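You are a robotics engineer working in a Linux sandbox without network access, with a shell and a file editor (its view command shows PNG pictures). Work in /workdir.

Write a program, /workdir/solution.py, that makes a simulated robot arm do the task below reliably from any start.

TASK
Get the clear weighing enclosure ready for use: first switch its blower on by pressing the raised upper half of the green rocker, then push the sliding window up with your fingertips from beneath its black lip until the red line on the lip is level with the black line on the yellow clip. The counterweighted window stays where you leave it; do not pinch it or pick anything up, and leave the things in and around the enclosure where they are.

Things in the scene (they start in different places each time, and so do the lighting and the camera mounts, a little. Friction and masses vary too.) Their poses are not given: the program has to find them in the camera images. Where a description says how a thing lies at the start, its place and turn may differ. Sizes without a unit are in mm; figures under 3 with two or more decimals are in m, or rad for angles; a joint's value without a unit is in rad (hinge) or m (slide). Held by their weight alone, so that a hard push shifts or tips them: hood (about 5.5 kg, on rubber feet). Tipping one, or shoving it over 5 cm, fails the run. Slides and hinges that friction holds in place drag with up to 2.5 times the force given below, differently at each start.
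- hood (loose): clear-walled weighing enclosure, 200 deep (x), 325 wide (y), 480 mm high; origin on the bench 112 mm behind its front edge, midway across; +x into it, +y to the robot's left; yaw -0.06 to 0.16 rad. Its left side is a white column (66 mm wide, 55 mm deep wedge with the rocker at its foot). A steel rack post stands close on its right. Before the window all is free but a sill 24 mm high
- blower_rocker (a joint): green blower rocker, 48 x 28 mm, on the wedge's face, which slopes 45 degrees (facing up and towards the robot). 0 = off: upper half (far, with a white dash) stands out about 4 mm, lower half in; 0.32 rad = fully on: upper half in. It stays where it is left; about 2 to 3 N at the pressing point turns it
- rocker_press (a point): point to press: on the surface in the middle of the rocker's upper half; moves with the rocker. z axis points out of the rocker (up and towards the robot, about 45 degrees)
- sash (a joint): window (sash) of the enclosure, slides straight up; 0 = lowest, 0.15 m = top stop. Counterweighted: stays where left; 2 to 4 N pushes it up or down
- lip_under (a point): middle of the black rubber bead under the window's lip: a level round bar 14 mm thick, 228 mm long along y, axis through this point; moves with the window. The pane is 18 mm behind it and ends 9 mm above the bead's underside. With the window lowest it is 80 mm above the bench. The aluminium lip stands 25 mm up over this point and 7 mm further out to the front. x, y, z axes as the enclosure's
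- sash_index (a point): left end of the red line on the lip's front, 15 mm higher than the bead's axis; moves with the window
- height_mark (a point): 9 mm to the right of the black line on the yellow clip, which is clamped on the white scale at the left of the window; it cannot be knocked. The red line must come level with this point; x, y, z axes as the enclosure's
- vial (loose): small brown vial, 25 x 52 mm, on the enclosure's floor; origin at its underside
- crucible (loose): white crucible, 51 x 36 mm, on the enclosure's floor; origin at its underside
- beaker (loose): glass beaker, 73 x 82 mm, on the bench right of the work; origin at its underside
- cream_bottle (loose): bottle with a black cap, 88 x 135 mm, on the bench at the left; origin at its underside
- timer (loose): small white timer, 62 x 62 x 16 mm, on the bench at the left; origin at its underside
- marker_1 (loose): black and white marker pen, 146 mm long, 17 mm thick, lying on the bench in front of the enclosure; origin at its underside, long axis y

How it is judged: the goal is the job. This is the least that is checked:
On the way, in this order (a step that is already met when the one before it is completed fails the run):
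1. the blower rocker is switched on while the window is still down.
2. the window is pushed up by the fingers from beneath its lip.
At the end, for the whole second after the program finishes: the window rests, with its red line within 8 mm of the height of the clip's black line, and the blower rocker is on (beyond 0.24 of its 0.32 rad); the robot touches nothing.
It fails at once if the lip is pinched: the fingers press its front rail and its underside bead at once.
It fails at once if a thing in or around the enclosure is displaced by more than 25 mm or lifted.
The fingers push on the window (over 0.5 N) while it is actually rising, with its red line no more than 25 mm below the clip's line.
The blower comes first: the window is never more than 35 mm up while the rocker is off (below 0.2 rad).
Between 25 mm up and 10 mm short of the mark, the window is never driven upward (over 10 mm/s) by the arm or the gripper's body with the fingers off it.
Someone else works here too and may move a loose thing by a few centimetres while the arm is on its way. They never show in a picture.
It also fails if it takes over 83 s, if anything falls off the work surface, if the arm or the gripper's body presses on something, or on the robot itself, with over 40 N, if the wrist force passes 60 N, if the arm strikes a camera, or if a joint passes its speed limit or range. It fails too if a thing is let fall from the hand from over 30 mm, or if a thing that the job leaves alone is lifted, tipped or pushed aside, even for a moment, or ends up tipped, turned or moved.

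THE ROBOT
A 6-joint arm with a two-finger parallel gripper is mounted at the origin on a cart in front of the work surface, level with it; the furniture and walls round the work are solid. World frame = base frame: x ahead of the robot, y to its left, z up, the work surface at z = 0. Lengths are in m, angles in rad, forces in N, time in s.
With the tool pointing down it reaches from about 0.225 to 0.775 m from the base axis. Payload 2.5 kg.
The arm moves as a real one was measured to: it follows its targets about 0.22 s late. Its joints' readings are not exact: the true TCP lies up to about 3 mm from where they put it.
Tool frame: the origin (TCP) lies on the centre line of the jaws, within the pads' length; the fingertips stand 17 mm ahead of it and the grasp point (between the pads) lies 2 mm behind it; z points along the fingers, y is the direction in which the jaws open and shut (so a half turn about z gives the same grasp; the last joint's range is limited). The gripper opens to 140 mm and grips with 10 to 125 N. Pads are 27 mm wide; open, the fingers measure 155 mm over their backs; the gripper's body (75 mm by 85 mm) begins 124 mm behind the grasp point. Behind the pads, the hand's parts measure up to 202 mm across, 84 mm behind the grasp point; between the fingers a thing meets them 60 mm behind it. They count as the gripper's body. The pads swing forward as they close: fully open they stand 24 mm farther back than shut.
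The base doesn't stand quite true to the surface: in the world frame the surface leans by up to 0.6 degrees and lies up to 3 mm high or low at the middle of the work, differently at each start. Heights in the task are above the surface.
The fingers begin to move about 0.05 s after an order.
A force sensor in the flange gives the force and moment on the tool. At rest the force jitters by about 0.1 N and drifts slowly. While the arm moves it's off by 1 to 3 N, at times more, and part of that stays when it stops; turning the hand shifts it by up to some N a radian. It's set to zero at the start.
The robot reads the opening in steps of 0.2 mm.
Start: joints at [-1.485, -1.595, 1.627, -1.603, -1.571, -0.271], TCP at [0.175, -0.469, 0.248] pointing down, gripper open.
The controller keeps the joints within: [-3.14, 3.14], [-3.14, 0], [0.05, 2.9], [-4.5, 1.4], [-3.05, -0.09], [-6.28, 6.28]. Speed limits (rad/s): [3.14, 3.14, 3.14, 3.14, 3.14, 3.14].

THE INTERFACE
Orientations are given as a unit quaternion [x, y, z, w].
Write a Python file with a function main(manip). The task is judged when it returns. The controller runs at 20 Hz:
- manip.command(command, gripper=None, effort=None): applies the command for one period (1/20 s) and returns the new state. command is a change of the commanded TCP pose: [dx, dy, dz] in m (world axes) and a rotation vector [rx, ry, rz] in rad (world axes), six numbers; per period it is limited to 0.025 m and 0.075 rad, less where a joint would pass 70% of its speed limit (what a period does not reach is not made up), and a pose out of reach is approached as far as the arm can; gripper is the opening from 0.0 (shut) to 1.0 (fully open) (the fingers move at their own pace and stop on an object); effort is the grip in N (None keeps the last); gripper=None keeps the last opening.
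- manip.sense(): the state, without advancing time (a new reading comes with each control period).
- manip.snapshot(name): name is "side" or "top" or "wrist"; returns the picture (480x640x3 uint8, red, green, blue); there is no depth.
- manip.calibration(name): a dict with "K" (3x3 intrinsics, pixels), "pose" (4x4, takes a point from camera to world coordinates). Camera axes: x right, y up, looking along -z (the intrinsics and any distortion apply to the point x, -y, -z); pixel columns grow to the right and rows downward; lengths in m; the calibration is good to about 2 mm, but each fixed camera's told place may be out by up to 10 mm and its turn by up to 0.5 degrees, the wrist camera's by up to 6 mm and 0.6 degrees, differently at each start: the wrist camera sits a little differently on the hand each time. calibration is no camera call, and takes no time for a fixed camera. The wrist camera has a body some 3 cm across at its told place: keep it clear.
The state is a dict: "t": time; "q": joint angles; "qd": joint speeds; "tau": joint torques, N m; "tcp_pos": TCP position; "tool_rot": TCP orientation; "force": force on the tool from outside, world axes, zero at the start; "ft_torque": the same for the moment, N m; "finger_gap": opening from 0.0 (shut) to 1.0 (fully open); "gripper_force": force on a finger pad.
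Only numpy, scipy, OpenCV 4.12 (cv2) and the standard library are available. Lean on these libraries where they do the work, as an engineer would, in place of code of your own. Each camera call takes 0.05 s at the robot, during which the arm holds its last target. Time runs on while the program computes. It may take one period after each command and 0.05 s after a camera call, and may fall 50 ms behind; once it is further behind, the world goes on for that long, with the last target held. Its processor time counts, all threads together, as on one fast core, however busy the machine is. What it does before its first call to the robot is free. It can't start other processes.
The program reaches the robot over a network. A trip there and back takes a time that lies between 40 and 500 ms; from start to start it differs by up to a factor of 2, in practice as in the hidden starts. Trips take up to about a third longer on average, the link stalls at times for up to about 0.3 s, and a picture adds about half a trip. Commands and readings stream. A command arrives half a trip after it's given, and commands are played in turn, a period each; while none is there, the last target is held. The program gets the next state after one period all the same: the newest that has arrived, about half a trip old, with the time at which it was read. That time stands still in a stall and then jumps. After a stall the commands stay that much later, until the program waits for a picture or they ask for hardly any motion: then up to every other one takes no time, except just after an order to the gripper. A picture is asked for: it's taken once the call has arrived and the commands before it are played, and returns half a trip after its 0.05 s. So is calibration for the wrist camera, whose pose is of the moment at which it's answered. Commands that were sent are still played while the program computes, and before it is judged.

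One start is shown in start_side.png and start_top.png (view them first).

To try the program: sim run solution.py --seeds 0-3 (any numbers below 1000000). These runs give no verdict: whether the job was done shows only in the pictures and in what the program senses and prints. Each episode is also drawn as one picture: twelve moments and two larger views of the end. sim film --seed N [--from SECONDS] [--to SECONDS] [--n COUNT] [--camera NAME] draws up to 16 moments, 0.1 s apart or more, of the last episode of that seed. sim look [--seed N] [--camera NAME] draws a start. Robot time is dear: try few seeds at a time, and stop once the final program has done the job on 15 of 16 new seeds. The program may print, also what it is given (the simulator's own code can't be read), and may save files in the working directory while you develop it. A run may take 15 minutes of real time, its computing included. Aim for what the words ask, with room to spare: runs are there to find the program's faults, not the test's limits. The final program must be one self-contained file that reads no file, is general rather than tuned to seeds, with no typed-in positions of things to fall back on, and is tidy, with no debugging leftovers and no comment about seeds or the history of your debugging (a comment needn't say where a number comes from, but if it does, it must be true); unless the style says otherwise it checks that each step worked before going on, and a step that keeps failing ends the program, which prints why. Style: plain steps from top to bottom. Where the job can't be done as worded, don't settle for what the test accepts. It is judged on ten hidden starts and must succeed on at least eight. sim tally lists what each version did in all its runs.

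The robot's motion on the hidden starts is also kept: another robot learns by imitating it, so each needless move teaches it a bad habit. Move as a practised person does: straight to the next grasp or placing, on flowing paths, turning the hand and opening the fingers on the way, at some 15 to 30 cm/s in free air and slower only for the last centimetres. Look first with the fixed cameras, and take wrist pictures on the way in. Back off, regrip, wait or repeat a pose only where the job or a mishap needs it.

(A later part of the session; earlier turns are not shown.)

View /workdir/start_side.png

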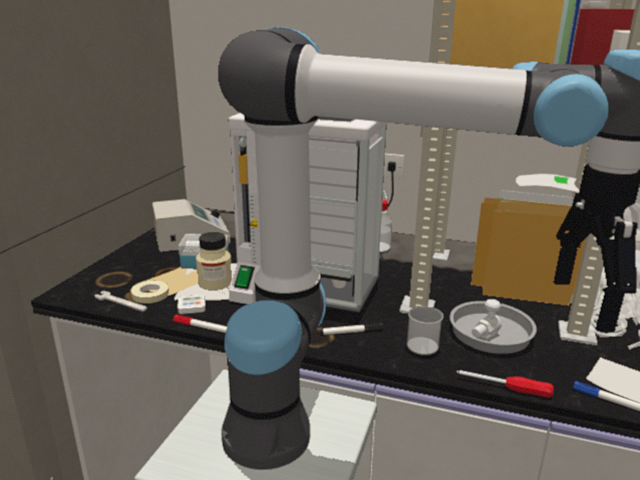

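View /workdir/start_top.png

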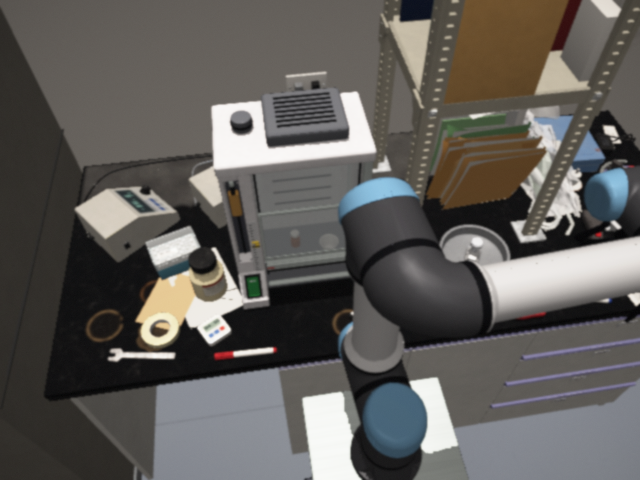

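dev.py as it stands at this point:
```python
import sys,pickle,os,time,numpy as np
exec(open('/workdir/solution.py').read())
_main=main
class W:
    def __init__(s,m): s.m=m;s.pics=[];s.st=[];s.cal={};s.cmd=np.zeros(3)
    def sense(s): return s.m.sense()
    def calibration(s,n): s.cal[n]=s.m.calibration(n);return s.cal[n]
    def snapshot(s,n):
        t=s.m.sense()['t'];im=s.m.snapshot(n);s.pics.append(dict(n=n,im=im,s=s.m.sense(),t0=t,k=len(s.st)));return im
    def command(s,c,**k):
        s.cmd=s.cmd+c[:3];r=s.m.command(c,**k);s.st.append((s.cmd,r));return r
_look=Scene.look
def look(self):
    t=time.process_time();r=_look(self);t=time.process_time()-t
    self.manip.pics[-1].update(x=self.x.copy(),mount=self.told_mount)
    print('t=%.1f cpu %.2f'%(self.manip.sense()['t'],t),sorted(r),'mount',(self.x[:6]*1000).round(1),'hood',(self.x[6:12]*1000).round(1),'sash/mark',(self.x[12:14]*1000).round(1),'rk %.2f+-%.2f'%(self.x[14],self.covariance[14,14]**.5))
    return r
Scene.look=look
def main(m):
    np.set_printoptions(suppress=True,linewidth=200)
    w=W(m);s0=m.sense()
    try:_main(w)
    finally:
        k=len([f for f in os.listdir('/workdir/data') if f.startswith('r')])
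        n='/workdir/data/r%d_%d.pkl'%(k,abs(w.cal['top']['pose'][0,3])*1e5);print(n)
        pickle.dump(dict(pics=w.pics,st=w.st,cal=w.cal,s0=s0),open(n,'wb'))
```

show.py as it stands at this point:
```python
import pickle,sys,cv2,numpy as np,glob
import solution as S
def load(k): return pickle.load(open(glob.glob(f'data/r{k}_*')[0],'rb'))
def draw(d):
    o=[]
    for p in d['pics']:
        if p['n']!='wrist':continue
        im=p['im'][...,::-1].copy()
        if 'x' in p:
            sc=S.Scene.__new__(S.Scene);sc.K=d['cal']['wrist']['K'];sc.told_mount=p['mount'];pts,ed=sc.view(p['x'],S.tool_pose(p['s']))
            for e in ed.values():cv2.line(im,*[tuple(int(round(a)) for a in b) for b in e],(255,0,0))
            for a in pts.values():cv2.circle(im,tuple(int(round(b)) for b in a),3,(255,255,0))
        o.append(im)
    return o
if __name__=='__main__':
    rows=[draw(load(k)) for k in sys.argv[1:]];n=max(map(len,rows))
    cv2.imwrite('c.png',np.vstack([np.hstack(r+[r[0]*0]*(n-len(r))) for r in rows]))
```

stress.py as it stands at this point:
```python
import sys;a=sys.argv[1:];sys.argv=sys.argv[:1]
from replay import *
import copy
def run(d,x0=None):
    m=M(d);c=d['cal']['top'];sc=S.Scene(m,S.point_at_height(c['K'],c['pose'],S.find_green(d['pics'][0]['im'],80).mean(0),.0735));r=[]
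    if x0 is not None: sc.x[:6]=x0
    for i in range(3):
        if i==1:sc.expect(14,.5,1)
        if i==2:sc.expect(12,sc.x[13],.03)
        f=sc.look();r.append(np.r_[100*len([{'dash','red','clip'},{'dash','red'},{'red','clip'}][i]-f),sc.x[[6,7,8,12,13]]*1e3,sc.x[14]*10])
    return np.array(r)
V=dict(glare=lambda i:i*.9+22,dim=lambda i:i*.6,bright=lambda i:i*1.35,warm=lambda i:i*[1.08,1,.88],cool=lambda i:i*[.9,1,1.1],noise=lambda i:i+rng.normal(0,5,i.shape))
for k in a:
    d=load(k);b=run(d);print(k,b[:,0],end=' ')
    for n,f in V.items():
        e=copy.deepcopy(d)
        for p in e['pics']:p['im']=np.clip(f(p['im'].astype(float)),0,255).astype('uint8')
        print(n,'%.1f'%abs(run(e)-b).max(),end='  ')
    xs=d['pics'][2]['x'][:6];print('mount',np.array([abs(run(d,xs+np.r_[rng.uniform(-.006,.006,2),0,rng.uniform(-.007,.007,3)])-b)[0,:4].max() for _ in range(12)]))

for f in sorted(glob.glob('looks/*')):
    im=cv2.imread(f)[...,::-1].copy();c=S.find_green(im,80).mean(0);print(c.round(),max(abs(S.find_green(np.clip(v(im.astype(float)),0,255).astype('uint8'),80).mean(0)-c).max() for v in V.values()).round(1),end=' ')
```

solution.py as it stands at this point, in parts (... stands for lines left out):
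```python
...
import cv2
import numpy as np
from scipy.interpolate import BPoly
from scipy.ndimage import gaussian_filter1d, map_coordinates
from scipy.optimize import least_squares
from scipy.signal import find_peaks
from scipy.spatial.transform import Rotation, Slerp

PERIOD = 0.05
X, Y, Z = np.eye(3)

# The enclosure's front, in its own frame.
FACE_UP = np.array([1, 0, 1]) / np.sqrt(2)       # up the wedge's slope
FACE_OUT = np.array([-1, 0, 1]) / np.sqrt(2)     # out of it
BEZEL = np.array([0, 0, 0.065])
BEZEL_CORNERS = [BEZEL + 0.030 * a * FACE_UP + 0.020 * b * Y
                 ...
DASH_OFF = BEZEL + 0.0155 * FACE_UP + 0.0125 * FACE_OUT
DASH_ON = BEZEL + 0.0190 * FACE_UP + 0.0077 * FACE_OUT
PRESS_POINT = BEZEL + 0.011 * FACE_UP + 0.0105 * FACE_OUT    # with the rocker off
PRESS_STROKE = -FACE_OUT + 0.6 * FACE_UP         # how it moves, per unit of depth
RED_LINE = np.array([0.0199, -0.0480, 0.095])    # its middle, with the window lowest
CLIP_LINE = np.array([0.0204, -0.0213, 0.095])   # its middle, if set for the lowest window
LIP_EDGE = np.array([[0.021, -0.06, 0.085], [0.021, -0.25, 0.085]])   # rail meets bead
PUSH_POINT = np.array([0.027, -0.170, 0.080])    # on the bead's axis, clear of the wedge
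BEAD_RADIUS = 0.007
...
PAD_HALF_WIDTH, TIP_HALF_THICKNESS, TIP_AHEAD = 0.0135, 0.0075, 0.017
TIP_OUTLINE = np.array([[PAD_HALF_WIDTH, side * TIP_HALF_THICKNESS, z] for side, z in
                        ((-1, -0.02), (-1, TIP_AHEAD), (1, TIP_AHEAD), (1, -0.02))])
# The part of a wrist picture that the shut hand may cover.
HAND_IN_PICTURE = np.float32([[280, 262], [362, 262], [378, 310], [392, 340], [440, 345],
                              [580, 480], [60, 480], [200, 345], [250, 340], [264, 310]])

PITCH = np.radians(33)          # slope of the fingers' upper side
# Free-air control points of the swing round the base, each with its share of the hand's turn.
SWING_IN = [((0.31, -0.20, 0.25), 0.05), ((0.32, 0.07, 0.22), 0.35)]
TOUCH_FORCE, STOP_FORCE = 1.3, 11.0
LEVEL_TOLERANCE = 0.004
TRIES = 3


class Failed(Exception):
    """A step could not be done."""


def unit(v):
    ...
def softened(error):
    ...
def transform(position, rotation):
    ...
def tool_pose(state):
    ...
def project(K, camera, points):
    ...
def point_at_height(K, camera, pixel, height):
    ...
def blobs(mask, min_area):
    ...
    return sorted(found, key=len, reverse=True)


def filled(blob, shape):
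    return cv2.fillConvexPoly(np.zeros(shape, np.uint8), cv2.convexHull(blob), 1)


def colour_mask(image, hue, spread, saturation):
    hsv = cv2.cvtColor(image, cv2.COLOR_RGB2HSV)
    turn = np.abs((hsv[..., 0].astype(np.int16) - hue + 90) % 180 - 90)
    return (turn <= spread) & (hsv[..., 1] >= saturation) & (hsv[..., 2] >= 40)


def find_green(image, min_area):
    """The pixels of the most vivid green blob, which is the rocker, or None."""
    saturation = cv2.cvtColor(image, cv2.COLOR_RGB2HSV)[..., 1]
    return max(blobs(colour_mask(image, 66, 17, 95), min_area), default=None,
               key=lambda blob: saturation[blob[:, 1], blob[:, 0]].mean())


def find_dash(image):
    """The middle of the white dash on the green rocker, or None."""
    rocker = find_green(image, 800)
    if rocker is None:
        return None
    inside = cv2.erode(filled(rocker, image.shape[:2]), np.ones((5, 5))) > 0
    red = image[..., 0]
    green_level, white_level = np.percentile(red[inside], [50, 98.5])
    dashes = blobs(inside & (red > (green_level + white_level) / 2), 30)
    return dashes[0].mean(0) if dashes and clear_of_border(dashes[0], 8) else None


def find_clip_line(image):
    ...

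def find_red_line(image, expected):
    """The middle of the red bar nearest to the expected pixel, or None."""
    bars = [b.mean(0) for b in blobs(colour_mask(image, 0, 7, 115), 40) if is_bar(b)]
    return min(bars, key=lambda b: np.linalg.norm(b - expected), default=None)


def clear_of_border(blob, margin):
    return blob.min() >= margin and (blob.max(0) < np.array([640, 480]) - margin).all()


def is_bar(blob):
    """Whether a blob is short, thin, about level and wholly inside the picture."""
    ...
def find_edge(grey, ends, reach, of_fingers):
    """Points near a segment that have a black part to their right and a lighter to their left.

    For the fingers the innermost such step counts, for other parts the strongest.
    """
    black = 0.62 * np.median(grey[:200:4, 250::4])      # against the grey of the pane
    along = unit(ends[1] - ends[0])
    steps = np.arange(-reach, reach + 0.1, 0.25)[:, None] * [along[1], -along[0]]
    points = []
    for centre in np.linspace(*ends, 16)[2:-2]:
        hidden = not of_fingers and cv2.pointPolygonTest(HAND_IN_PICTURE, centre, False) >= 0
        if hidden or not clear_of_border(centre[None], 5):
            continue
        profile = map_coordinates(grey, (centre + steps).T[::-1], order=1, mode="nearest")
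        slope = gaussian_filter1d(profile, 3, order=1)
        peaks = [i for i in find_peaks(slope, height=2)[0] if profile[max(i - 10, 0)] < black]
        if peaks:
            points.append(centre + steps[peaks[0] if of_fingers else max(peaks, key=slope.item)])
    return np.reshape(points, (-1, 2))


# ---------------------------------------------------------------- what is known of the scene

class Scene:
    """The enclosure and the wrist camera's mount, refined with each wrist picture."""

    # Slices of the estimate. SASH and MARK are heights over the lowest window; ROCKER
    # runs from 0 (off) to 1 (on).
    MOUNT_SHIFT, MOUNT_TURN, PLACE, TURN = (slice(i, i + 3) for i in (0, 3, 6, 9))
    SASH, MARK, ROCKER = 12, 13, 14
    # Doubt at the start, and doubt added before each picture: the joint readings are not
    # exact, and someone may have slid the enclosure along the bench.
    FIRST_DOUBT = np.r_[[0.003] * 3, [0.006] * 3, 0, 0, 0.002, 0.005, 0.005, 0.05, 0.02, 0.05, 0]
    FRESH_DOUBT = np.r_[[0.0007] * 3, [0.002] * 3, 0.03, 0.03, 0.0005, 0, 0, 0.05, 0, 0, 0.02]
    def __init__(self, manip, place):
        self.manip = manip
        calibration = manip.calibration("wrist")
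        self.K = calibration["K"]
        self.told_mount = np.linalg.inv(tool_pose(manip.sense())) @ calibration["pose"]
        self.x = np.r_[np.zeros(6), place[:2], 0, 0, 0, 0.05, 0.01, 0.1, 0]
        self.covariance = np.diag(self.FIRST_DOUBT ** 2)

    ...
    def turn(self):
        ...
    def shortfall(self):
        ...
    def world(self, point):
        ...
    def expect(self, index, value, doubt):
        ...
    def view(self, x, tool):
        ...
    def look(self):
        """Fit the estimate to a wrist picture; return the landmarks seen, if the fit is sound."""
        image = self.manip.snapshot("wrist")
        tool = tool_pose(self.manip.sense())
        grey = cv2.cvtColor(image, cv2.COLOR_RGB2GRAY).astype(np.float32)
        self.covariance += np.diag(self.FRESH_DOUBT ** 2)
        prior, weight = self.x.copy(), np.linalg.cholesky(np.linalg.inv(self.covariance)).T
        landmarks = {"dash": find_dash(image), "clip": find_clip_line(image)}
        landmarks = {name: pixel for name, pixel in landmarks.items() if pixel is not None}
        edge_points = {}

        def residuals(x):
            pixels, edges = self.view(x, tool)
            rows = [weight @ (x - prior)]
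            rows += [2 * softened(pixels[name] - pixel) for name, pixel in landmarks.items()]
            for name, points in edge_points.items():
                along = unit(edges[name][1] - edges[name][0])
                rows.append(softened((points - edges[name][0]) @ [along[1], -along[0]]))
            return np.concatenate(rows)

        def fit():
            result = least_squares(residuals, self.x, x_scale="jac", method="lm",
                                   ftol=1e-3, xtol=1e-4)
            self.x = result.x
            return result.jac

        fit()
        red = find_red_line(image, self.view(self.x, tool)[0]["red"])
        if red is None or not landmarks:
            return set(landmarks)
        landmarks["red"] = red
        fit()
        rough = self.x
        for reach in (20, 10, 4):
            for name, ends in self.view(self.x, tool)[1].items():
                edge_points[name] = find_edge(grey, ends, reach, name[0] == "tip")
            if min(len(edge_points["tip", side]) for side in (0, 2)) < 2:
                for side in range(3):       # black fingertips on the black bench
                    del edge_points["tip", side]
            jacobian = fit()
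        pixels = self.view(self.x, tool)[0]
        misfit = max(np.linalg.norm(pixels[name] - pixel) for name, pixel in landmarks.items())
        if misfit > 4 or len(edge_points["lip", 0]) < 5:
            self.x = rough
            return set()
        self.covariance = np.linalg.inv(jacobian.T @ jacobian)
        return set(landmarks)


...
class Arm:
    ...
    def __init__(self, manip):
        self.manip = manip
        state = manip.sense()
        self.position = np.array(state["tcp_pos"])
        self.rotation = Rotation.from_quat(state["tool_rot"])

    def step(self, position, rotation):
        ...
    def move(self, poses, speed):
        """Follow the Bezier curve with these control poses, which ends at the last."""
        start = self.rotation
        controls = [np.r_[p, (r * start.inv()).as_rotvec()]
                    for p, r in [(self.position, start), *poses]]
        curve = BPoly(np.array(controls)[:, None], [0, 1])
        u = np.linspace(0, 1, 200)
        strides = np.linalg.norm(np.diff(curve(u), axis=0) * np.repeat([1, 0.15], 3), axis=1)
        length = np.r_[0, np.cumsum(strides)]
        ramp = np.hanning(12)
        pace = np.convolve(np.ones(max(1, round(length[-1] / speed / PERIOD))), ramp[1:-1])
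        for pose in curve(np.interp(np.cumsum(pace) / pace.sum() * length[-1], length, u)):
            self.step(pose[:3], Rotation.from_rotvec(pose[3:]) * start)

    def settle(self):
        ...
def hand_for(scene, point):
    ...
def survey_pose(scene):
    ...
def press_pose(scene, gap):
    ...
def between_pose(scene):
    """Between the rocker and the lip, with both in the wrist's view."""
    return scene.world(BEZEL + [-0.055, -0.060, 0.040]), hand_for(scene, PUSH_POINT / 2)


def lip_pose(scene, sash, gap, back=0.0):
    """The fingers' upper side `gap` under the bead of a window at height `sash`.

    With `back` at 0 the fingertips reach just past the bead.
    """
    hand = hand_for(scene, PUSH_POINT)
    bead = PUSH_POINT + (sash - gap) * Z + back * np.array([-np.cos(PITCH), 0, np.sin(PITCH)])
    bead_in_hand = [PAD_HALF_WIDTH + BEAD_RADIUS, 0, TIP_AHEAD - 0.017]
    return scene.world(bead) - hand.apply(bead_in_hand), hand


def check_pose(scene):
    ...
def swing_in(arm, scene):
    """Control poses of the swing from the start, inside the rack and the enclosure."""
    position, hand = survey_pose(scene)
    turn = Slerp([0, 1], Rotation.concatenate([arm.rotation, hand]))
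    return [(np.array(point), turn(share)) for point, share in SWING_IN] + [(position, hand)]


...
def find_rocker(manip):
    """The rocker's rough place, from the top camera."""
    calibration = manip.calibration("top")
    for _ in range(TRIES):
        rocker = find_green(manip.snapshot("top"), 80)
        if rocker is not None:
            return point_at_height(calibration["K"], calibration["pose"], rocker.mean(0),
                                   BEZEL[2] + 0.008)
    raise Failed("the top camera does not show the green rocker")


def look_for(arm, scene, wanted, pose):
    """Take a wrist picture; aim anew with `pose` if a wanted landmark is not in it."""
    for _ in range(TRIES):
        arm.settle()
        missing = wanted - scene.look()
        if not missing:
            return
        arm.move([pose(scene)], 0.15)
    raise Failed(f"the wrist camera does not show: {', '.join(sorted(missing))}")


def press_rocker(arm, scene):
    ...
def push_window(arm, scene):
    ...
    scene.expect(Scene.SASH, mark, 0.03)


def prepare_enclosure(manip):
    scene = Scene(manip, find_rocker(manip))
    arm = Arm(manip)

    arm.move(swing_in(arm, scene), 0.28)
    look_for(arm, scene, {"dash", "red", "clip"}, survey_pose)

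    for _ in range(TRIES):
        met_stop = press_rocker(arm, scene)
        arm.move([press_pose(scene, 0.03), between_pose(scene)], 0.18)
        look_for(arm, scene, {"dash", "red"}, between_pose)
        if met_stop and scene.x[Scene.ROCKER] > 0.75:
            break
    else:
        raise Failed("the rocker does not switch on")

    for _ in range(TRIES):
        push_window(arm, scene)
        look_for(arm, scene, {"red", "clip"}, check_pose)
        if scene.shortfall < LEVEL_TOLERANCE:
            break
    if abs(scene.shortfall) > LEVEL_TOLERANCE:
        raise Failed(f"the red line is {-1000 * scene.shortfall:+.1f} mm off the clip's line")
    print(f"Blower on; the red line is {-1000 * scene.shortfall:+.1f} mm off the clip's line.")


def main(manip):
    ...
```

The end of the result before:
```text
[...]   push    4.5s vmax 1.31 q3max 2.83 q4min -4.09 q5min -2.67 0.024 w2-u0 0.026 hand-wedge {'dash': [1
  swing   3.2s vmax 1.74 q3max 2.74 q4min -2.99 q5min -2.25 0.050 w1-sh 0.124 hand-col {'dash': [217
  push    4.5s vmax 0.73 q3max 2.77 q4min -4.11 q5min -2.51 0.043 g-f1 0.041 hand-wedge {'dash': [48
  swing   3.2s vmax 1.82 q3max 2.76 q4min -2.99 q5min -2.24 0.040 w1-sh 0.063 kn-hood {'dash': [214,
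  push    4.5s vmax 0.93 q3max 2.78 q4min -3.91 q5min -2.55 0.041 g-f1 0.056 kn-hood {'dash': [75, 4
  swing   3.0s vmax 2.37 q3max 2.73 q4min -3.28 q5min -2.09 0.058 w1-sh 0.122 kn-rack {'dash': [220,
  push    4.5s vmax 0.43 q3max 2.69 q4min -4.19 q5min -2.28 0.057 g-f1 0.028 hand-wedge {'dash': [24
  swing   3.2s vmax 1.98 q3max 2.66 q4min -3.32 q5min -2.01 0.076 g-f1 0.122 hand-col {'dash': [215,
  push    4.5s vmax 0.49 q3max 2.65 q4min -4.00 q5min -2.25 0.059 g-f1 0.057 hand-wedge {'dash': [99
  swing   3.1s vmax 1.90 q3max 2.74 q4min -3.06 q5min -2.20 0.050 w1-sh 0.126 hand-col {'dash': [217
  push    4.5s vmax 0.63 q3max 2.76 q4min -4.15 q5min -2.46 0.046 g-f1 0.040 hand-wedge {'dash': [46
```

```bash
cd /workdir; python - <<'E'
s=open('solution.py').read()
def rep(a,b):
    global s
    assert a in s,a
    s=s.replace(a,b)
rep("X, Y, Z = np.eye(3)","Y, Z = np.eye(3)[1:]")
rep('''        self.manip = manip
        state = manip.sense()
        self.position''','''        self.manip = manip
        self.read_pose()

    def read_pose(self):
        """At rest, take the reported pose as the commanded one."""
        state = self.manip.sense()
        self.position''')
rep("        missing = wanted - scene.look()\n","        missing = wanted - scene.look()\n        arm.read_pose()\n")
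rep("np.repeat([1, 0.15], 3)","np.repeat([1, 0.2], 3)")
rep("swing_in(arm, scene), 0.28","swing_in(arm, scene), 0.29")
rep("TIP_AHEAD - 0.017]","TIP_AHEAD - REACH_UNDER]")
rep("With `back` at 0 the fingertips reach just past the bead.","`back` draws them out from under it, along their slope.")
rep("# Free-air control","REACH_UNDER = 0.017             # how far the fingertips reach past the bead\n# Free-air control")
rep("TOUCH_FORCE, STOP_FORCE = 1.3, 11.0\nLEVEL_TOLERANCE = 0.004\n","TOUCH_FORCE = 1.3               # the rocker is touched\nSTOP_FORCE = 11.0               # more than it takes to turn it: it is at its stop\nLEVEL_TOLERANCE = 0.004         # between the red line and the clip's line\n")
rep("inside the rack and the enclosure","short of the rack and the enclosure")
rep('''    # Slices of the estimate. SASH and MARK are heights over the lowest window; ROCKER
    # runs from 0 (off) to 1 (on).''','''    # Parts of the estimate x: the error of the camera's mount, the enclosure's pose, the
    # heights of window and clip over the lowest window, and the rocker (0 off, 1 on).''')
rep("        self.x = np.r_[np.zeros(6)","        # The yaw and the two heights start mid-range; the first picture measures them.\n        self.x = np.r_[np.zeros(6)")
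rep('''"""Follow the Bezier curve with these control poses, which ends at the last."""''','''"""Follow the Bezier curve of these control poses to the last, easing in and out."""''')
open('solution.py','w').write(s)
E
python plancheck.py | grep -E "swing" | cut -c1-90;  sim run dev.py --seeds 200-207 | grep -v drawn | cut -c1-200
```

```text
  swing   3.1s vmax 1.74 q3max 2.69 q4min -2.55 q5min -2.57 0.040 g-f1 0.101 kn-hood {'das
  swing   3.1s vmax 1.76 q3max 2.69 q4min -2.52 q5min -2.51 0.044 g-f1 0.057 kn-hood {'das
  swing   3.4s vmax 1.62 q3max 2.74 q4min -2.99 q5min -2.25 0.050 w1-sh 0.124 hand-col {'d
  swing   3.3s vmax 1.69 q3max 2.76 q4min -2.99 q5min -2.24 0.040 w1-sh 0.063 kn-hood {'da
  swing   3.1s vmax 2.08 q3max 2.73 q4min -3.28 q5min -2.09 0.058 w1-sh 0.122 kn-rack {'da
  swing   3.4s vmax 1.80 q3max 2.66 q4min -3.32 q5min -2.01 0.076 g-f1 0.122 hand-col {'da
  swing   3.2s vmax 1.72 q3max 2.74 q4min -3.06 q5min -2.20 0.050 w1-sh 0.126 hand-col {'d
seed 200: ran (15.98 s, 0.22 s of it while the program computed)
  peaks (forces smoothed over 0.04 s; joint_speed as a share of its limit): {'wrist_N': 20.67, 'joint_speed': 0.5}
  printed:
    t=4.0 cpu 0.09 ['clip', 'dash', 'red'] mount [ 1.9  0.2  2.6 -1.2 -0.3 -3.3] hood [408.1 193.9  -0.1  -2.4   0.1   1.2] sash/mark [12.7 89.5] rk 0.00+-0.02
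    t=10.1 cpu 0.07 ['clip', 'dash', 'red'] mount [ 2.   0.9  3.1 -4.   0.  -4.3] hood [408.2 194.1  -0.   -3.3  -1.7  -7.8] sash/mark [12.9 90. ] rk 1.01+-0.07
    t=14.6 cpu 0.06 ['clip', 'dash', 'red'] mount [ 1.8  1.5  3.1 -6.7 -0.5 -3.1] hood [407.4 194.2   0.1  -4.1  -3.8 -10. ] sash/mark [89.6 90.1] rk 1.02+-0.05
    Blower on; the red line is -0.5 mm off the clip's line.
    /workdir/data/r13_34043.pkl
seed 201: ran (21.47 s, 0.24 s of it while the program computed)
  peaks (forces smoothed over 0.04 s; joint_speed as a share of its limit): {'wrist_N': 22.01, 'joint_speed': 0.55}
  printed:
    t=4.3 cpu 0.09 ['clip', 'dash', 'red'] mount [ 0.3  1.7  4.4  0.3 -2.3  4.9] hood [391.4 188.9  -1.1   4.1  -1.7  75. ] sash/mark [15.1 87.3] rk 0.00+-0.02
    t=11.3 cpu 0.08 [] mount [ 0.7  2.2  4.2 -2.1  0.9  1.3] hood [391.4 190.7  -1.    1.9  -1.1  54.8] sash/mark [15.  87.2] rk 0.99+-1.00
    t=12.6 cpu 0.08 ['clip', 'dash', 'red'] mount [ 1.9  3.2  4.5 -5.8  4.4 -1.5] hood [392.3 190.6  -1.5   0.2  -2.   56. ] sash/mark [15.1 87.7] rk 1.01+-0.07
    t=17.0 cpu 0.02 [] mount [ 1.9  3.2  4.5 -5.8  4.4 -1.5] hood [392.3 190.6  -1.5   0.2  -2.   56. ] sash/mark [87.7 87.7] rk 1.01+-0.07
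    t=18.3 cpu 0.02 [] mount [ 1.9  3.2  4.5 -5.8  4.4 -1.5] hood [392.3 190.6  -1.5   0.2  -2.   56. ] sash/mark [87.7 87.7] rk 1.01+-0.08
    t=19.5 cpu 0.02 [] mount [ 1.9  3.2  4.5 -5.8  4.4 -1.5] hood [392.3 190.6  -1.5   0.2  -2.   56. ] sash/mark [87.7 87.7] rk 1.01+-0.08
    Stopped: the wrist camera does not show: clip, red.
    /workdir/data/r14_36127.pkl
seed 202: ran (16.17 s, 0.23 s of it while the program computed)
  peaks (forces smoothed over 0.04 s; joint_speed as a share of its limit): {'wrist_N': 19.79, 'joint_speed': 0.53}
  printed:
    t=4.2 cpu 0.10 ['clip', 'dash', 'red'] mount [ 2.7  4.5  3.4  3.9  0.9 -4.6] hood [446.1 214.5  -1.3  -3.3  -0.1  95.7] sash/mark [ 6.8 81.6] rk 0.00+-0.02
    t=10.3 cpu 0.07 ['clip', 'dash', 'red'] mount [ 2.8  5.2  4.4  1.5  1.3 -3.7] hood [446.3 215.1  -2.4  -2.9  -1.7  93. ] sash/mark [ 7.1 82.2] rk 0.99+-0.07
    t=14.8 cpu 0.08 ['clip', 'dash', 'red'] mount [ 2.5  5.5  4.1 -0.1  0.3 -1.8] hood [446.1 215.3  -2.7  -3.2  -3.5  94.1] sash/mark [81.4 82.3] rk 1.02+-0.05
    Blower on; the red line is -0.9 mm off the clip's line.
    /workdir/data/r11_31987.pkl
seed 203: ran (16.37 s, 0.22 s of it while the program computed)
  peaks (forces smoothed over 0.04 s; joint_speed as a share of its limit): {'wrist_N': 20.83, 'joint_speed': 0.52}
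  printed:
    t=4.2 cpu 0.09 ['clip', 'dash', 'red'] mount [-0.1  1.5  4.8 -1.3  2.4 -3.2] hood [454.4 190.3  -0.1  -2.6  -0.4   3.4] sash/mark [  7.2 111.5] rk -0.00+-0.02
    t=10.2 cpu 0.08 ['dash', 'red'] mount [-0.2  2.2  5.9 -3.7  1.9 -3. ] hood [453.1 189.8   0.3  -3.1  -1.7  -0.1] sash/mark [  7.4 111.8] rk 1.00+-0.08
    t=15.0 cpu 0.06 ['clip', 'dash', 'red'] mount [-0.3  3.   6.4 -7.6  1.5 -1.8] hood [452.5 190.3   0.6  -4.2  -3.2  -1.4] sash/mark [109.9 111.8] rk 1.02+-0.05
    Blower on; the red line is -1.9 mm off the clip's line.
    /workdir/data/r12_35653.pkl
seed 204: ran (16.02 s, 0.23 s of it while the program computed)
  peaks (forces smoothed over 0.04 s; joint_speed as a share of its limit): {'wrist_N': 20.69, 'joint_speed': 0.58}
  printed:
    t=4.1 cpu 0.09 ['clip', 'dash', 'red'] mount [ 1.9  2.5  2.1 -0.8  0.9 -2.7] hood [483.2 172.5   1.2  -2.8  -0.2   7.2] sash/mark [ 1.4 65.2] rk 0.00+-0.02
    t=10.2 cpu 0.07 ['clip', 'dash', 'red'] mount [ 1.9  2.8  3.1 -1.7  0.5 -2.2] hood [482.8 172.1   1.5  -2.8  -0.8  -3.5] sash/mark [ 1.4 65.4] rk 1.05+-0.07
    t=14.7 cpu 0.07 ['clip', 'dash', 'red'] mount [ 1.7  2.6  3.7 -1.  -0.2 -1.7] hood [482.  172.6   2.   -2.7  -0.7  -3. ] sash/mark [65.  65.4] rk 1.05+-0.05
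    Blower on; the red line is -0.4 mm off the clip's line.
    /workdir/data/r15_35117.pkl
seed 205: ran (15.87 s, 0.24 s of it while the program computed)
  peaks (forces smoothed over 0.04 s; joint_speed as a share of its limit): {'wrist_N': 19.43, 'joint_speed': 0.5}
  printed:
    t=4.1 cpu 0.08 ['clip', 'dash', 'red'] mount [ 2.5 -1.7 -0.3 -1.8 -1.6  0.7] hood [429.9 187.7   0.1  -0.2  -0.2  -2.5] sash/mark [ 9.5 60.7] rk -0.00+-0.02
    t=10.2 cpu 0.07 ['clip', 'dash', 'red'] mount [ 2.5 -1.4 -0.5 -2.5 -1.6  3.5] hood [429.7 187.5   0.3  -0.1  -2.  -12.8] sash/mark [ 9.7 60.8] rk 1.01+-0.07
    t=14.5 cpu 0.08 ['clip', 'red'] mount [ 2.6 -0.8 -1.  -5.4 -0.8  4.4] hood [429.8 188.1   0.2  -1.1  -3.6 -15.5] sash/mark [60.3 60.8] rk 1.01+-0.08
    Blower on; the red line is -0.5 mm off the clip's line.
    /workdir/data/r16_35160.pkl
seed 206: ran (16.46 s, 0.24 s of it while the program computed)
  peaks (forces smoothed over 0.04 s; joint_speed as a share of its limit): {'wrist_N': 21.19, 'joint_speed': 0.56}
  printed:
    t=4.2 cpu 0.09 ['clip', 'dash', 'red'] mount [ 1.2 -0.9  4.  -0.5  3.1 -4.7] hood [386.7 229.9  -2.4  -3.2  -0.5  30.5] sash/mark [18.7 58.1] rk -0.00+-0.02
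    t=10.9 cpu 0.08 ['clip', 'dash', 'red'] mount [ 1.3 -0.5  3.9 -1.5  3.7 -5.7] hood [387.1 230.1  -2.6  -3.8  -1.7  22.5] sash/mark [19.  58.5] rk 0.98+-0.08
    t=15.1 cpu 0.07 ['clip', 'dash', 'red'] mount [ 1.2 -0.3  3.7 -3.2  3.3 -5.1] hood [386.6 231.   -2.8  -3.9  -2.7  21.2] sash/mark [58.4 58.5] rk 1.01+-0.05
    Blower on; the red line is -0.1 mm off the clip's line.
    /workdir/data/r17_34324.pkl
seed 207: ran (15.95 s, 0.22 s of it while the program computed)
  peaks (forces smoothed over 0.04 s; joint_speed as a share of its limit): {'wrist_N': 19.06, 'joint_speed': 0.55}
  printed:
    t=4.1 cpu 0.09 ['clip', 'dash', 'red'] mount [ 2.7 -2.3 -0.9 -4.1 -4.8  1.6] hood [475.  184.2   1.5   1.1  -0.3  77.5] sash/mark [17.6 85.6] rk 0.00+-0.02
    t=10.2 cpu 0.07 ['clip', 'dash', 'red'] mount [ 2.9 -1.8 -0.6 -6.  -4.4  0.6] hood [475.  184.1   1.4   0.2  -0.4  71.8] sash/mark [17.6 85.6] rk 1.03+-0.07
    t=14.6 cpu 0.06 ['clip', 'red'] mount [ 2.9 -1.6 -0.6 -7.1 -4.4  0.7] hood [475.1 184.6   1.4  -0.2  -0.9  70.5] sash/mark [84.3 85.6] rk 1.03+-0.08
    Blower on; the red line is -1.3 mm off the clip's line.
    /workdir/data/r18_34973.pkl
8 run
```

```bash
cd /workdir; python - <<'E'
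from show import *
a=draw(load(14))
cv2.imwrite('c.png',np.vstack([np.hstack(a[:3]),np.hstack(a[3:6])]))
E
```

View /workdir/c.png

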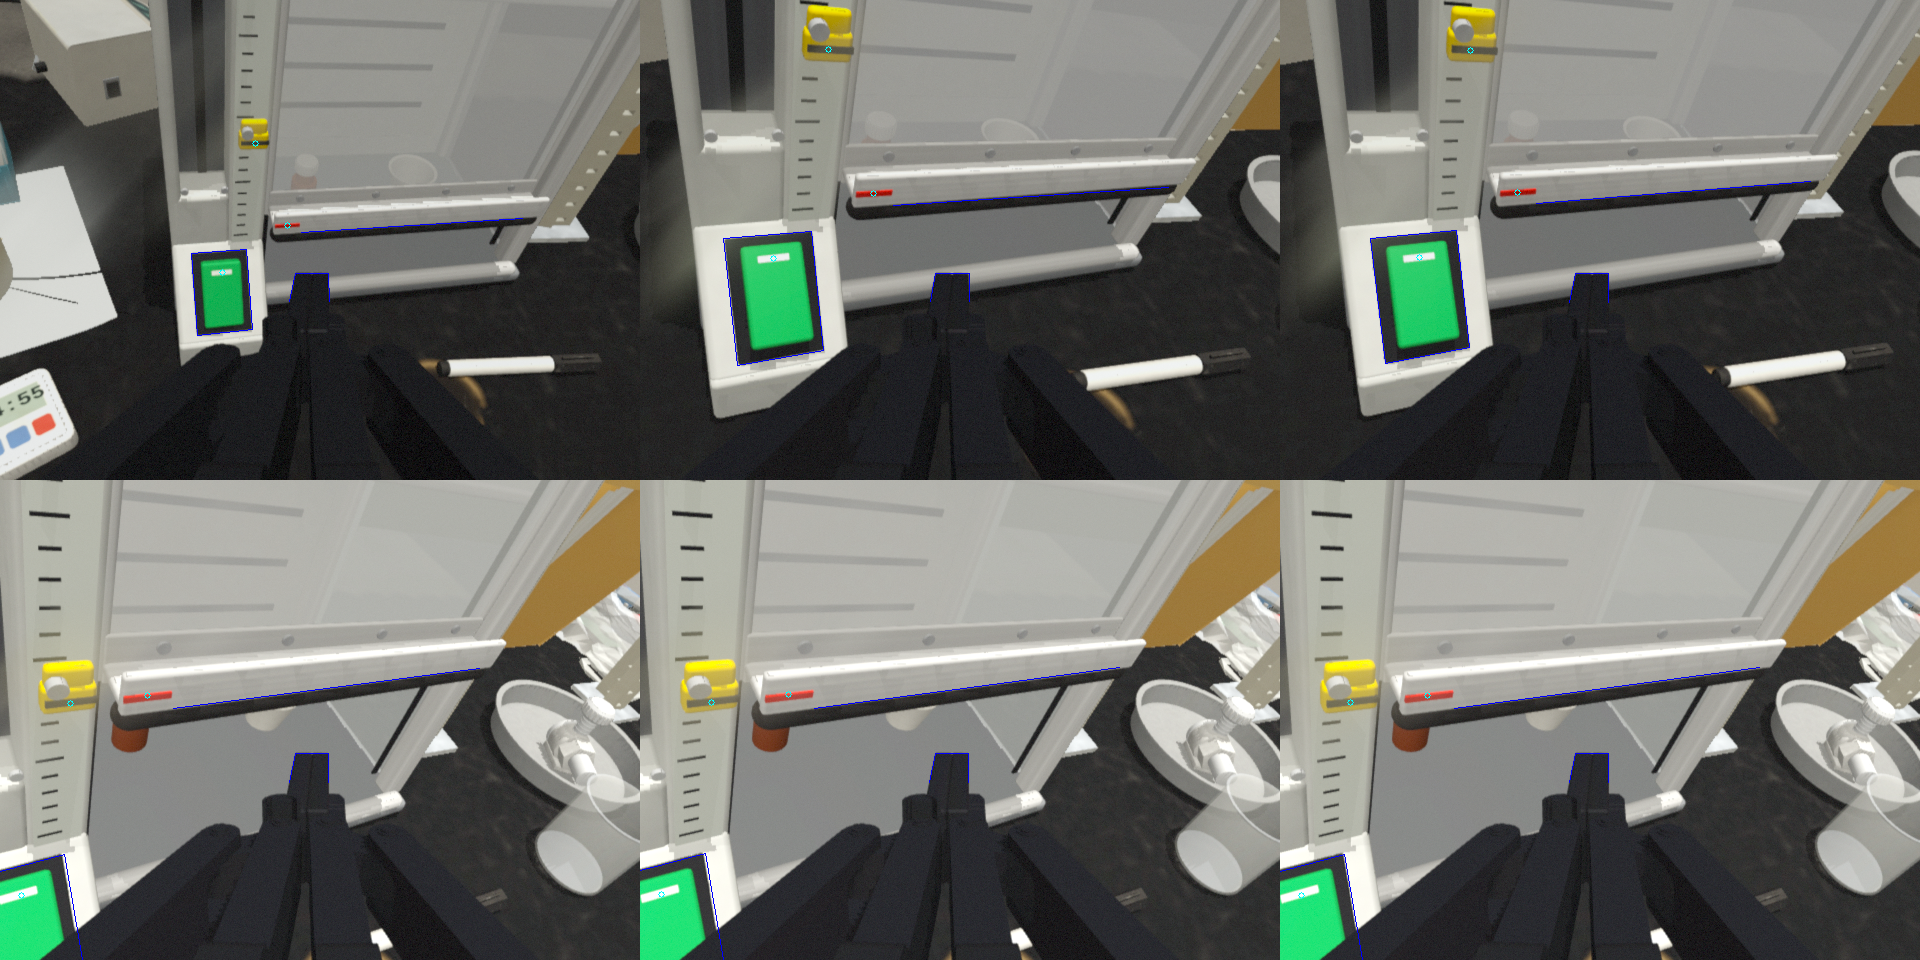

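```bash
cd /workdir; python - <<'E'
from show import *
d=load(14);im=d['pics'][4]['im'];print(im[223,55:90:8],im[214,80],im[230,70],im[208,57],im[215,140:170:10])
o=[]
for k in range(19):
    m=np.min([p['im'].min(2) for p in load(k)['pics'][1:]],0);o.append(cv2.resize(cv2.erode(m,np.ones((15,15))),(320,240)))
o.append(o[0]*0)
cv2.imwrite('c.png',np.clip(np.vstack([np.hstack(o[i:i+5]) for i in range(0,20,5)])*1.6,0,255).astype('uint8'))
s=open('solution.py').read()
def rep(a,b):
    global s
    assert a in s,a
    s=s.replace(a,b)
a=s.index("def colour_mask");b=s.index("def clear_of_border")
s=s[:a]+'''def vividness(image):
    """Chroma, which a smear on the lens dulls less than it does saturation."""
    red, green, blue = cv2.split(image)
    return np.maximum.reduce([red, green, blue]) - np.minimum.reduce([red, green, blue])


def colour_mask(image, hue, spread, least_vividness):
    hues = cv2.cvtColor(image, cv2.COLOR_RGB2HSV)[..., 0].astype(np.int16)
    return (np.abs((hues - hue + 90) % 180 - 90) <= spread) & (vividness(image) >= least_vividness)


def find_rocker_blob(image, min_area):
    """The pixels of the most vivid green blob, or None."""
    vivid = vividness(image)
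    return max(blobs(colour_mask(image, 68, 13, 25), min_area), default=None,
               key=lambda blob: np.mean(vivid[blob[:, 1], blob[:, 0]]
                                        / image[blob[:, 1], blob[:, 0], 1]))


def find_dashes(image):
    """The white dash on the green rocker, as a list of at most one blob."""
    rocker = find_rocker_blob(image, 800)
    if rocker is None:
        return []
    inside = cv2.erode(filled(rocker, image.shape[:2]), np.ones((5, 5))) > 0
    ridge = cv2.morphologyEx(image[..., 0], cv2.MORPH_TOPHAT, np.ones((17, 17)))
    dashes = blobs(inside & (ridge > 0.5 * np.percentile(ridge[inside], 98.5)), 30)
    return [dash for dash in dashes[:1] if clear_of_border(dash, 8)]


def find_clip_lines(image):
    """Dark bars on small yellow things."""
    yellow = colour_mask(image, 27, 5, 55).astype(np.uint8)
    red, vivid, bars = image[..., 0], vividness(image), []
    for clip in blobs(cv2.morphologyEx(yellow, cv2.MORPH_CLOSE, np.ones((13, 13))), 400):
        if len(clip) < 5000:
            inside = filled(clip, yellow.shape) > 0
            dark = red < np.percentile(red[inside], [3, 50]).mean()
            dull = vivid < 0.6 * np.median(vivid[inside])
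            bars += filter(is_bar, blobs(inside & dark & dull, 40))
    return bars


def find_red_lines(image):
    return list(filter(is_bar, blobs(colour_mask(image, 0, 7, 45), 40)))


'''+s[b:]
rep('find_green(manip','find_rocker_blob(manip')
rep('''        landmarks = {"dash": find_dash(image), "clip": find_clip_line(image)}
        landmarks = {name: pixel for name, pixel in landmarks.items() if pixel is not None}
        edge_points = {}
''','''        landmarks, edge_points = {}, {}
''')
rep('''        fit()
        red = find_red_line(image, self.view(self.x, tool)[0]["red"])
        if red is None or not landmarks:
            return set(landmarks)
        landmarks["red"] = red
        fit()
''','''        for name, find, gate in (("dash", find_dashes, np.inf), ("red", find_red_lines, 150),
                                 ("clip", find_clip_lines, 100)):
            expected = self.view(self.x, tool)[0][name]
            nearest = min((blob.mean(0) for blob in find(image)), default=None,
                          key=lambda pixel: np.linalg.norm(pixel - expected))
            if nearest is not None and np.linalg.norm(nearest - expected) < gate:
                landmarks[name] = nearest
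                fit()
        if len(landmarks) < 2:
            return set(landmarks)
''')
rep('''        peaks = [i for i in find_peaks(slope, height=2)[0] if profile[max(i - 10, 0)] < black]
''','''        limit = profile.min() + 25 if of_fingers else black
        peaks = [i for i in find_peaks(slope, height=1.5)[0] if profile[max(i - 10, 0)] < limit]
''')
rep('edge_points["lip", 0]) < 5','edge_points["lip", 0]) < 4')
open('solution.py','w').write(s)
s=open('stress.py').read().replace("find_green","find_rocker_blob")
s=s.replace("    xs=d[","""    yy,xx=np.mgrid[:480,:640];o=[]
    for c in [(220,270),(285,230),(250,120),(315,285),(160,260),(250,200),(75,220),(150,215),(400,220)]:
        e=copy.deepcopy(d);al=(.5*np.exp(-((xx-c[0])**2+(yy-c[1])**2)/2/45**2))[...,None]
        for p in e['pics'][1:]:p['im']=(p['im']*(1-al)+al*215).astype('uint8')
        if k!='14':o.append(abs(run(e)-b).max())
    print('smear',np.array(o),end=' ')
    xs=d[""").replace("for _ in range(12)]))","for _ in range(6)]).max().round(1))")
s=s.replace("def run(d,x0=None):","def run(d,x0=None):\n    if len(d['pics'])>6: d['pics']=[d['pics'][i] for i in (0,1,2,4)]").replace("print(k,b[:,0],end=' ')","print(k,b[:,0],(b[2,4]-b[2,5]).round(1),end=' ')")
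open('stress.py','w').write(s)
E
python stress.py $(seq 0 18)
```

View /workdir/c.png

```text
[[118 112  85]
 [124 115  90]
 [122 113  89]
 [121 113  87]
 [132 123  88]] [200 178  74] [178 159  87] [159 157 137] [[255  79  64]
 [221  78  67]
 [178  70  62]]
0 [0. 0. 0.] -0.1 glare 0.1  dim 0.2  bright 0.5  warm 0.1  cool 0.1  noise 0.1  smear [0.1 0.4 0.1 0.1 0.3 0.2 0.1 0.3 0.1] mount 0.9
1 [0. 0. 0.] 0.1 glare 0.1  dim 0.2  bright 0.6  warm 0.2  cool 0.2  noise 0.3  smear [0.3 0.6 0.1 0.3 0.9 0.1 0.3 0.6 0.1] mount 1.5
2 [0. 0. 0.] -0.7 glare 0.2  dim 0.1  bright 0.5  warm 0.2  cool 0.4  noise 0.2  smear [0.9 0.2 0.1 0.2 0.4 0.3 0.1 0.3 0.1] mount 1.9
3 [0. 0. 0.] -0.5 glare 0.1  dim 0.4  bright 0.2  warm 100.0  cool 0.3  noise 0.3  smear [2.7 0.6 0.4 0.1 0.1 0.8 0.2 0.2 0.1] mount 10.6
4 [0. 0. 0.] -0.2 glare 0.1  dim 0.3  bright 0.4  warm 0.4  cool 0.2  noise 0.2  smear [0.2 0.2 0.2 0.4 0.4 0.1 0.1 0.3 0.1] mount 1.7
5 [0. 0. 0.] -1.1 glare 0.1  dim 0.4  bright 0.6  warm 0.4  cool 0.4  noise 0.2  smear [0.2 1.1 0.1 0.2 0.1 0.2 0.1 0.2 0.1] mount 1.4
6 [0. 0. 0.] -4.0 glare 0.0  dim 0.3  bright 0.3  warm 0.2  cool 0.1  noise 0.1  smear [0.6 0.5 0.1 0.1 0.7 0.1 0.2 0.4 0. ] mount 1.6
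7 [0. 0. 0.] -0.8 glare 0.2  dim 0.6  bright 0.4  warm 0.1  cool 0.5  noise 0.2  smear [1.  0.5 0.2 0.2 0.2 0.1 0.2 0.2 0.1] mount 2.1
8 [0. 0. 0.] -19.3 glare 0.1  dim 0.4  bright 0.6  warm 0.1  cool 0.1  noise 0.2  smear [  0.4   0.3   0.2   0.1   0.5   0.6   0.3   0.5 300. ] mount 1.6
9 [0. 0. 0.] -0.4 glare 0.1  dim 0.2  bright 0.4  warm 0.2  cool 0.3  noise 0.4  smear [  0.3 100.    0.1   0.1   0.4   0.2   0.2   0.2   0.1] mount 1.7
10 [0. 0. 0.] -0.0 glare 0.1  dim 0.1  bright 0.5  warm 0.2  cool 0.1  noise 0.2  smear [0.1 0.2 0.2 0.2 0.1 0.1 0.  0.1 0.2] mount 1.1
11 [0. 0. 0.] -0.9 glare 0.3  dim 0.3  bright 0.3  warm 0.4  cool 0.4  noise 0.1  smear [0.9 0.3 0.2 0.1 0.3 0.2 0.2 0.2 0.1] mount 1.2
12 [0. 0. 0.] -1.8 glare 0.1  dim 0.2  bright 1.0  warm 0.2  cool 0.2  noise 0.2  smear [0.2 0.4 0.1 0.2 0.3 0.4 0.  0.4 0.1] mount 2.1
13 [0. 0. 0.] -0.4 glare 0.1  dim 0.1  bright 0.8  warm 0.1  cool 0.2  noise 0.1  smear [0.2 0.3 0.1 0.1 0.3 0.1 0.1 0.4 0.1] mount 2.0
14 [0. 0. 0.] -1.1 glare 0.1  dim 0.3  bright 0.7  warm 0.2  cool 0.2  noise 0.3  smear [] mount 1.9
15 [0. 0. 0.] -0.2 glare 0.1  dim 0.2  bright 0.7  warm 0.2  cool 0.2  noise 0.2  smear [0.1 0.1 0.1 0.3 0.1 0.2 0.1 0.1 0. ] mount 1.7
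16 [0. 0. 0.] -0.5 glare 0.1  dim 0.3  bright 0.9  warm 100.0  cool 0.3  noise 0.2  smear [0.2 0.4 0.2 0.2 0.2 0.2 0.2 0.3 0.1] mount 1.6
17 [0. 0. 0.] 0.1 glare 0.1  dim 0.2  bright 0.1  warm 0.6  cool 0.7  noise 0.2  smear [2.2 0.2 0.2 0.3 0.6 0.5 0.1 0.5 0.2] mount 2.1
18 [0. 0. 0.] -1.3 glare 0.1  dim 0.1  bright 0.2  warm 0.1  cool 0.1  noise 0.4  smear [0.1 0.2 0.2 0.1 0.1 0.1 0.4 0.1 0.1] mount 1.5
[267. 281.] 0.4 [274. 287.] 0.4 [250. 281.] 0.2 [281. 256.] 0.3 [271. 291.] 0.2 [279. 284.] 0.2 [277. 272.] 0.4 [276. 268.] 0.4 [279. 280.] 0.2 [268. 277.] 0.3 [263. 281.] 0.2 [283. 264.] 4.0 [269. 299.] 0.3 [263. 286.] 0.2 [276. 266.] 0.4 [254. 292.] 0.8 [290. 263.] 0.3 [269. 270.] 2.1 [263. 297.] 0.5 [285. 281.] 0.3 [294. 275.] 0.5 [282. 285.] 1.1 [287. 268.] 0.2 [272. 280.] 0.2 [283. 286.] 0.7 [260. 300.] 0.4 [294. 265.] 0.4 [276. 296.] 0.3 [294. 292.] 0.1 [271. 283.] 0.2
```

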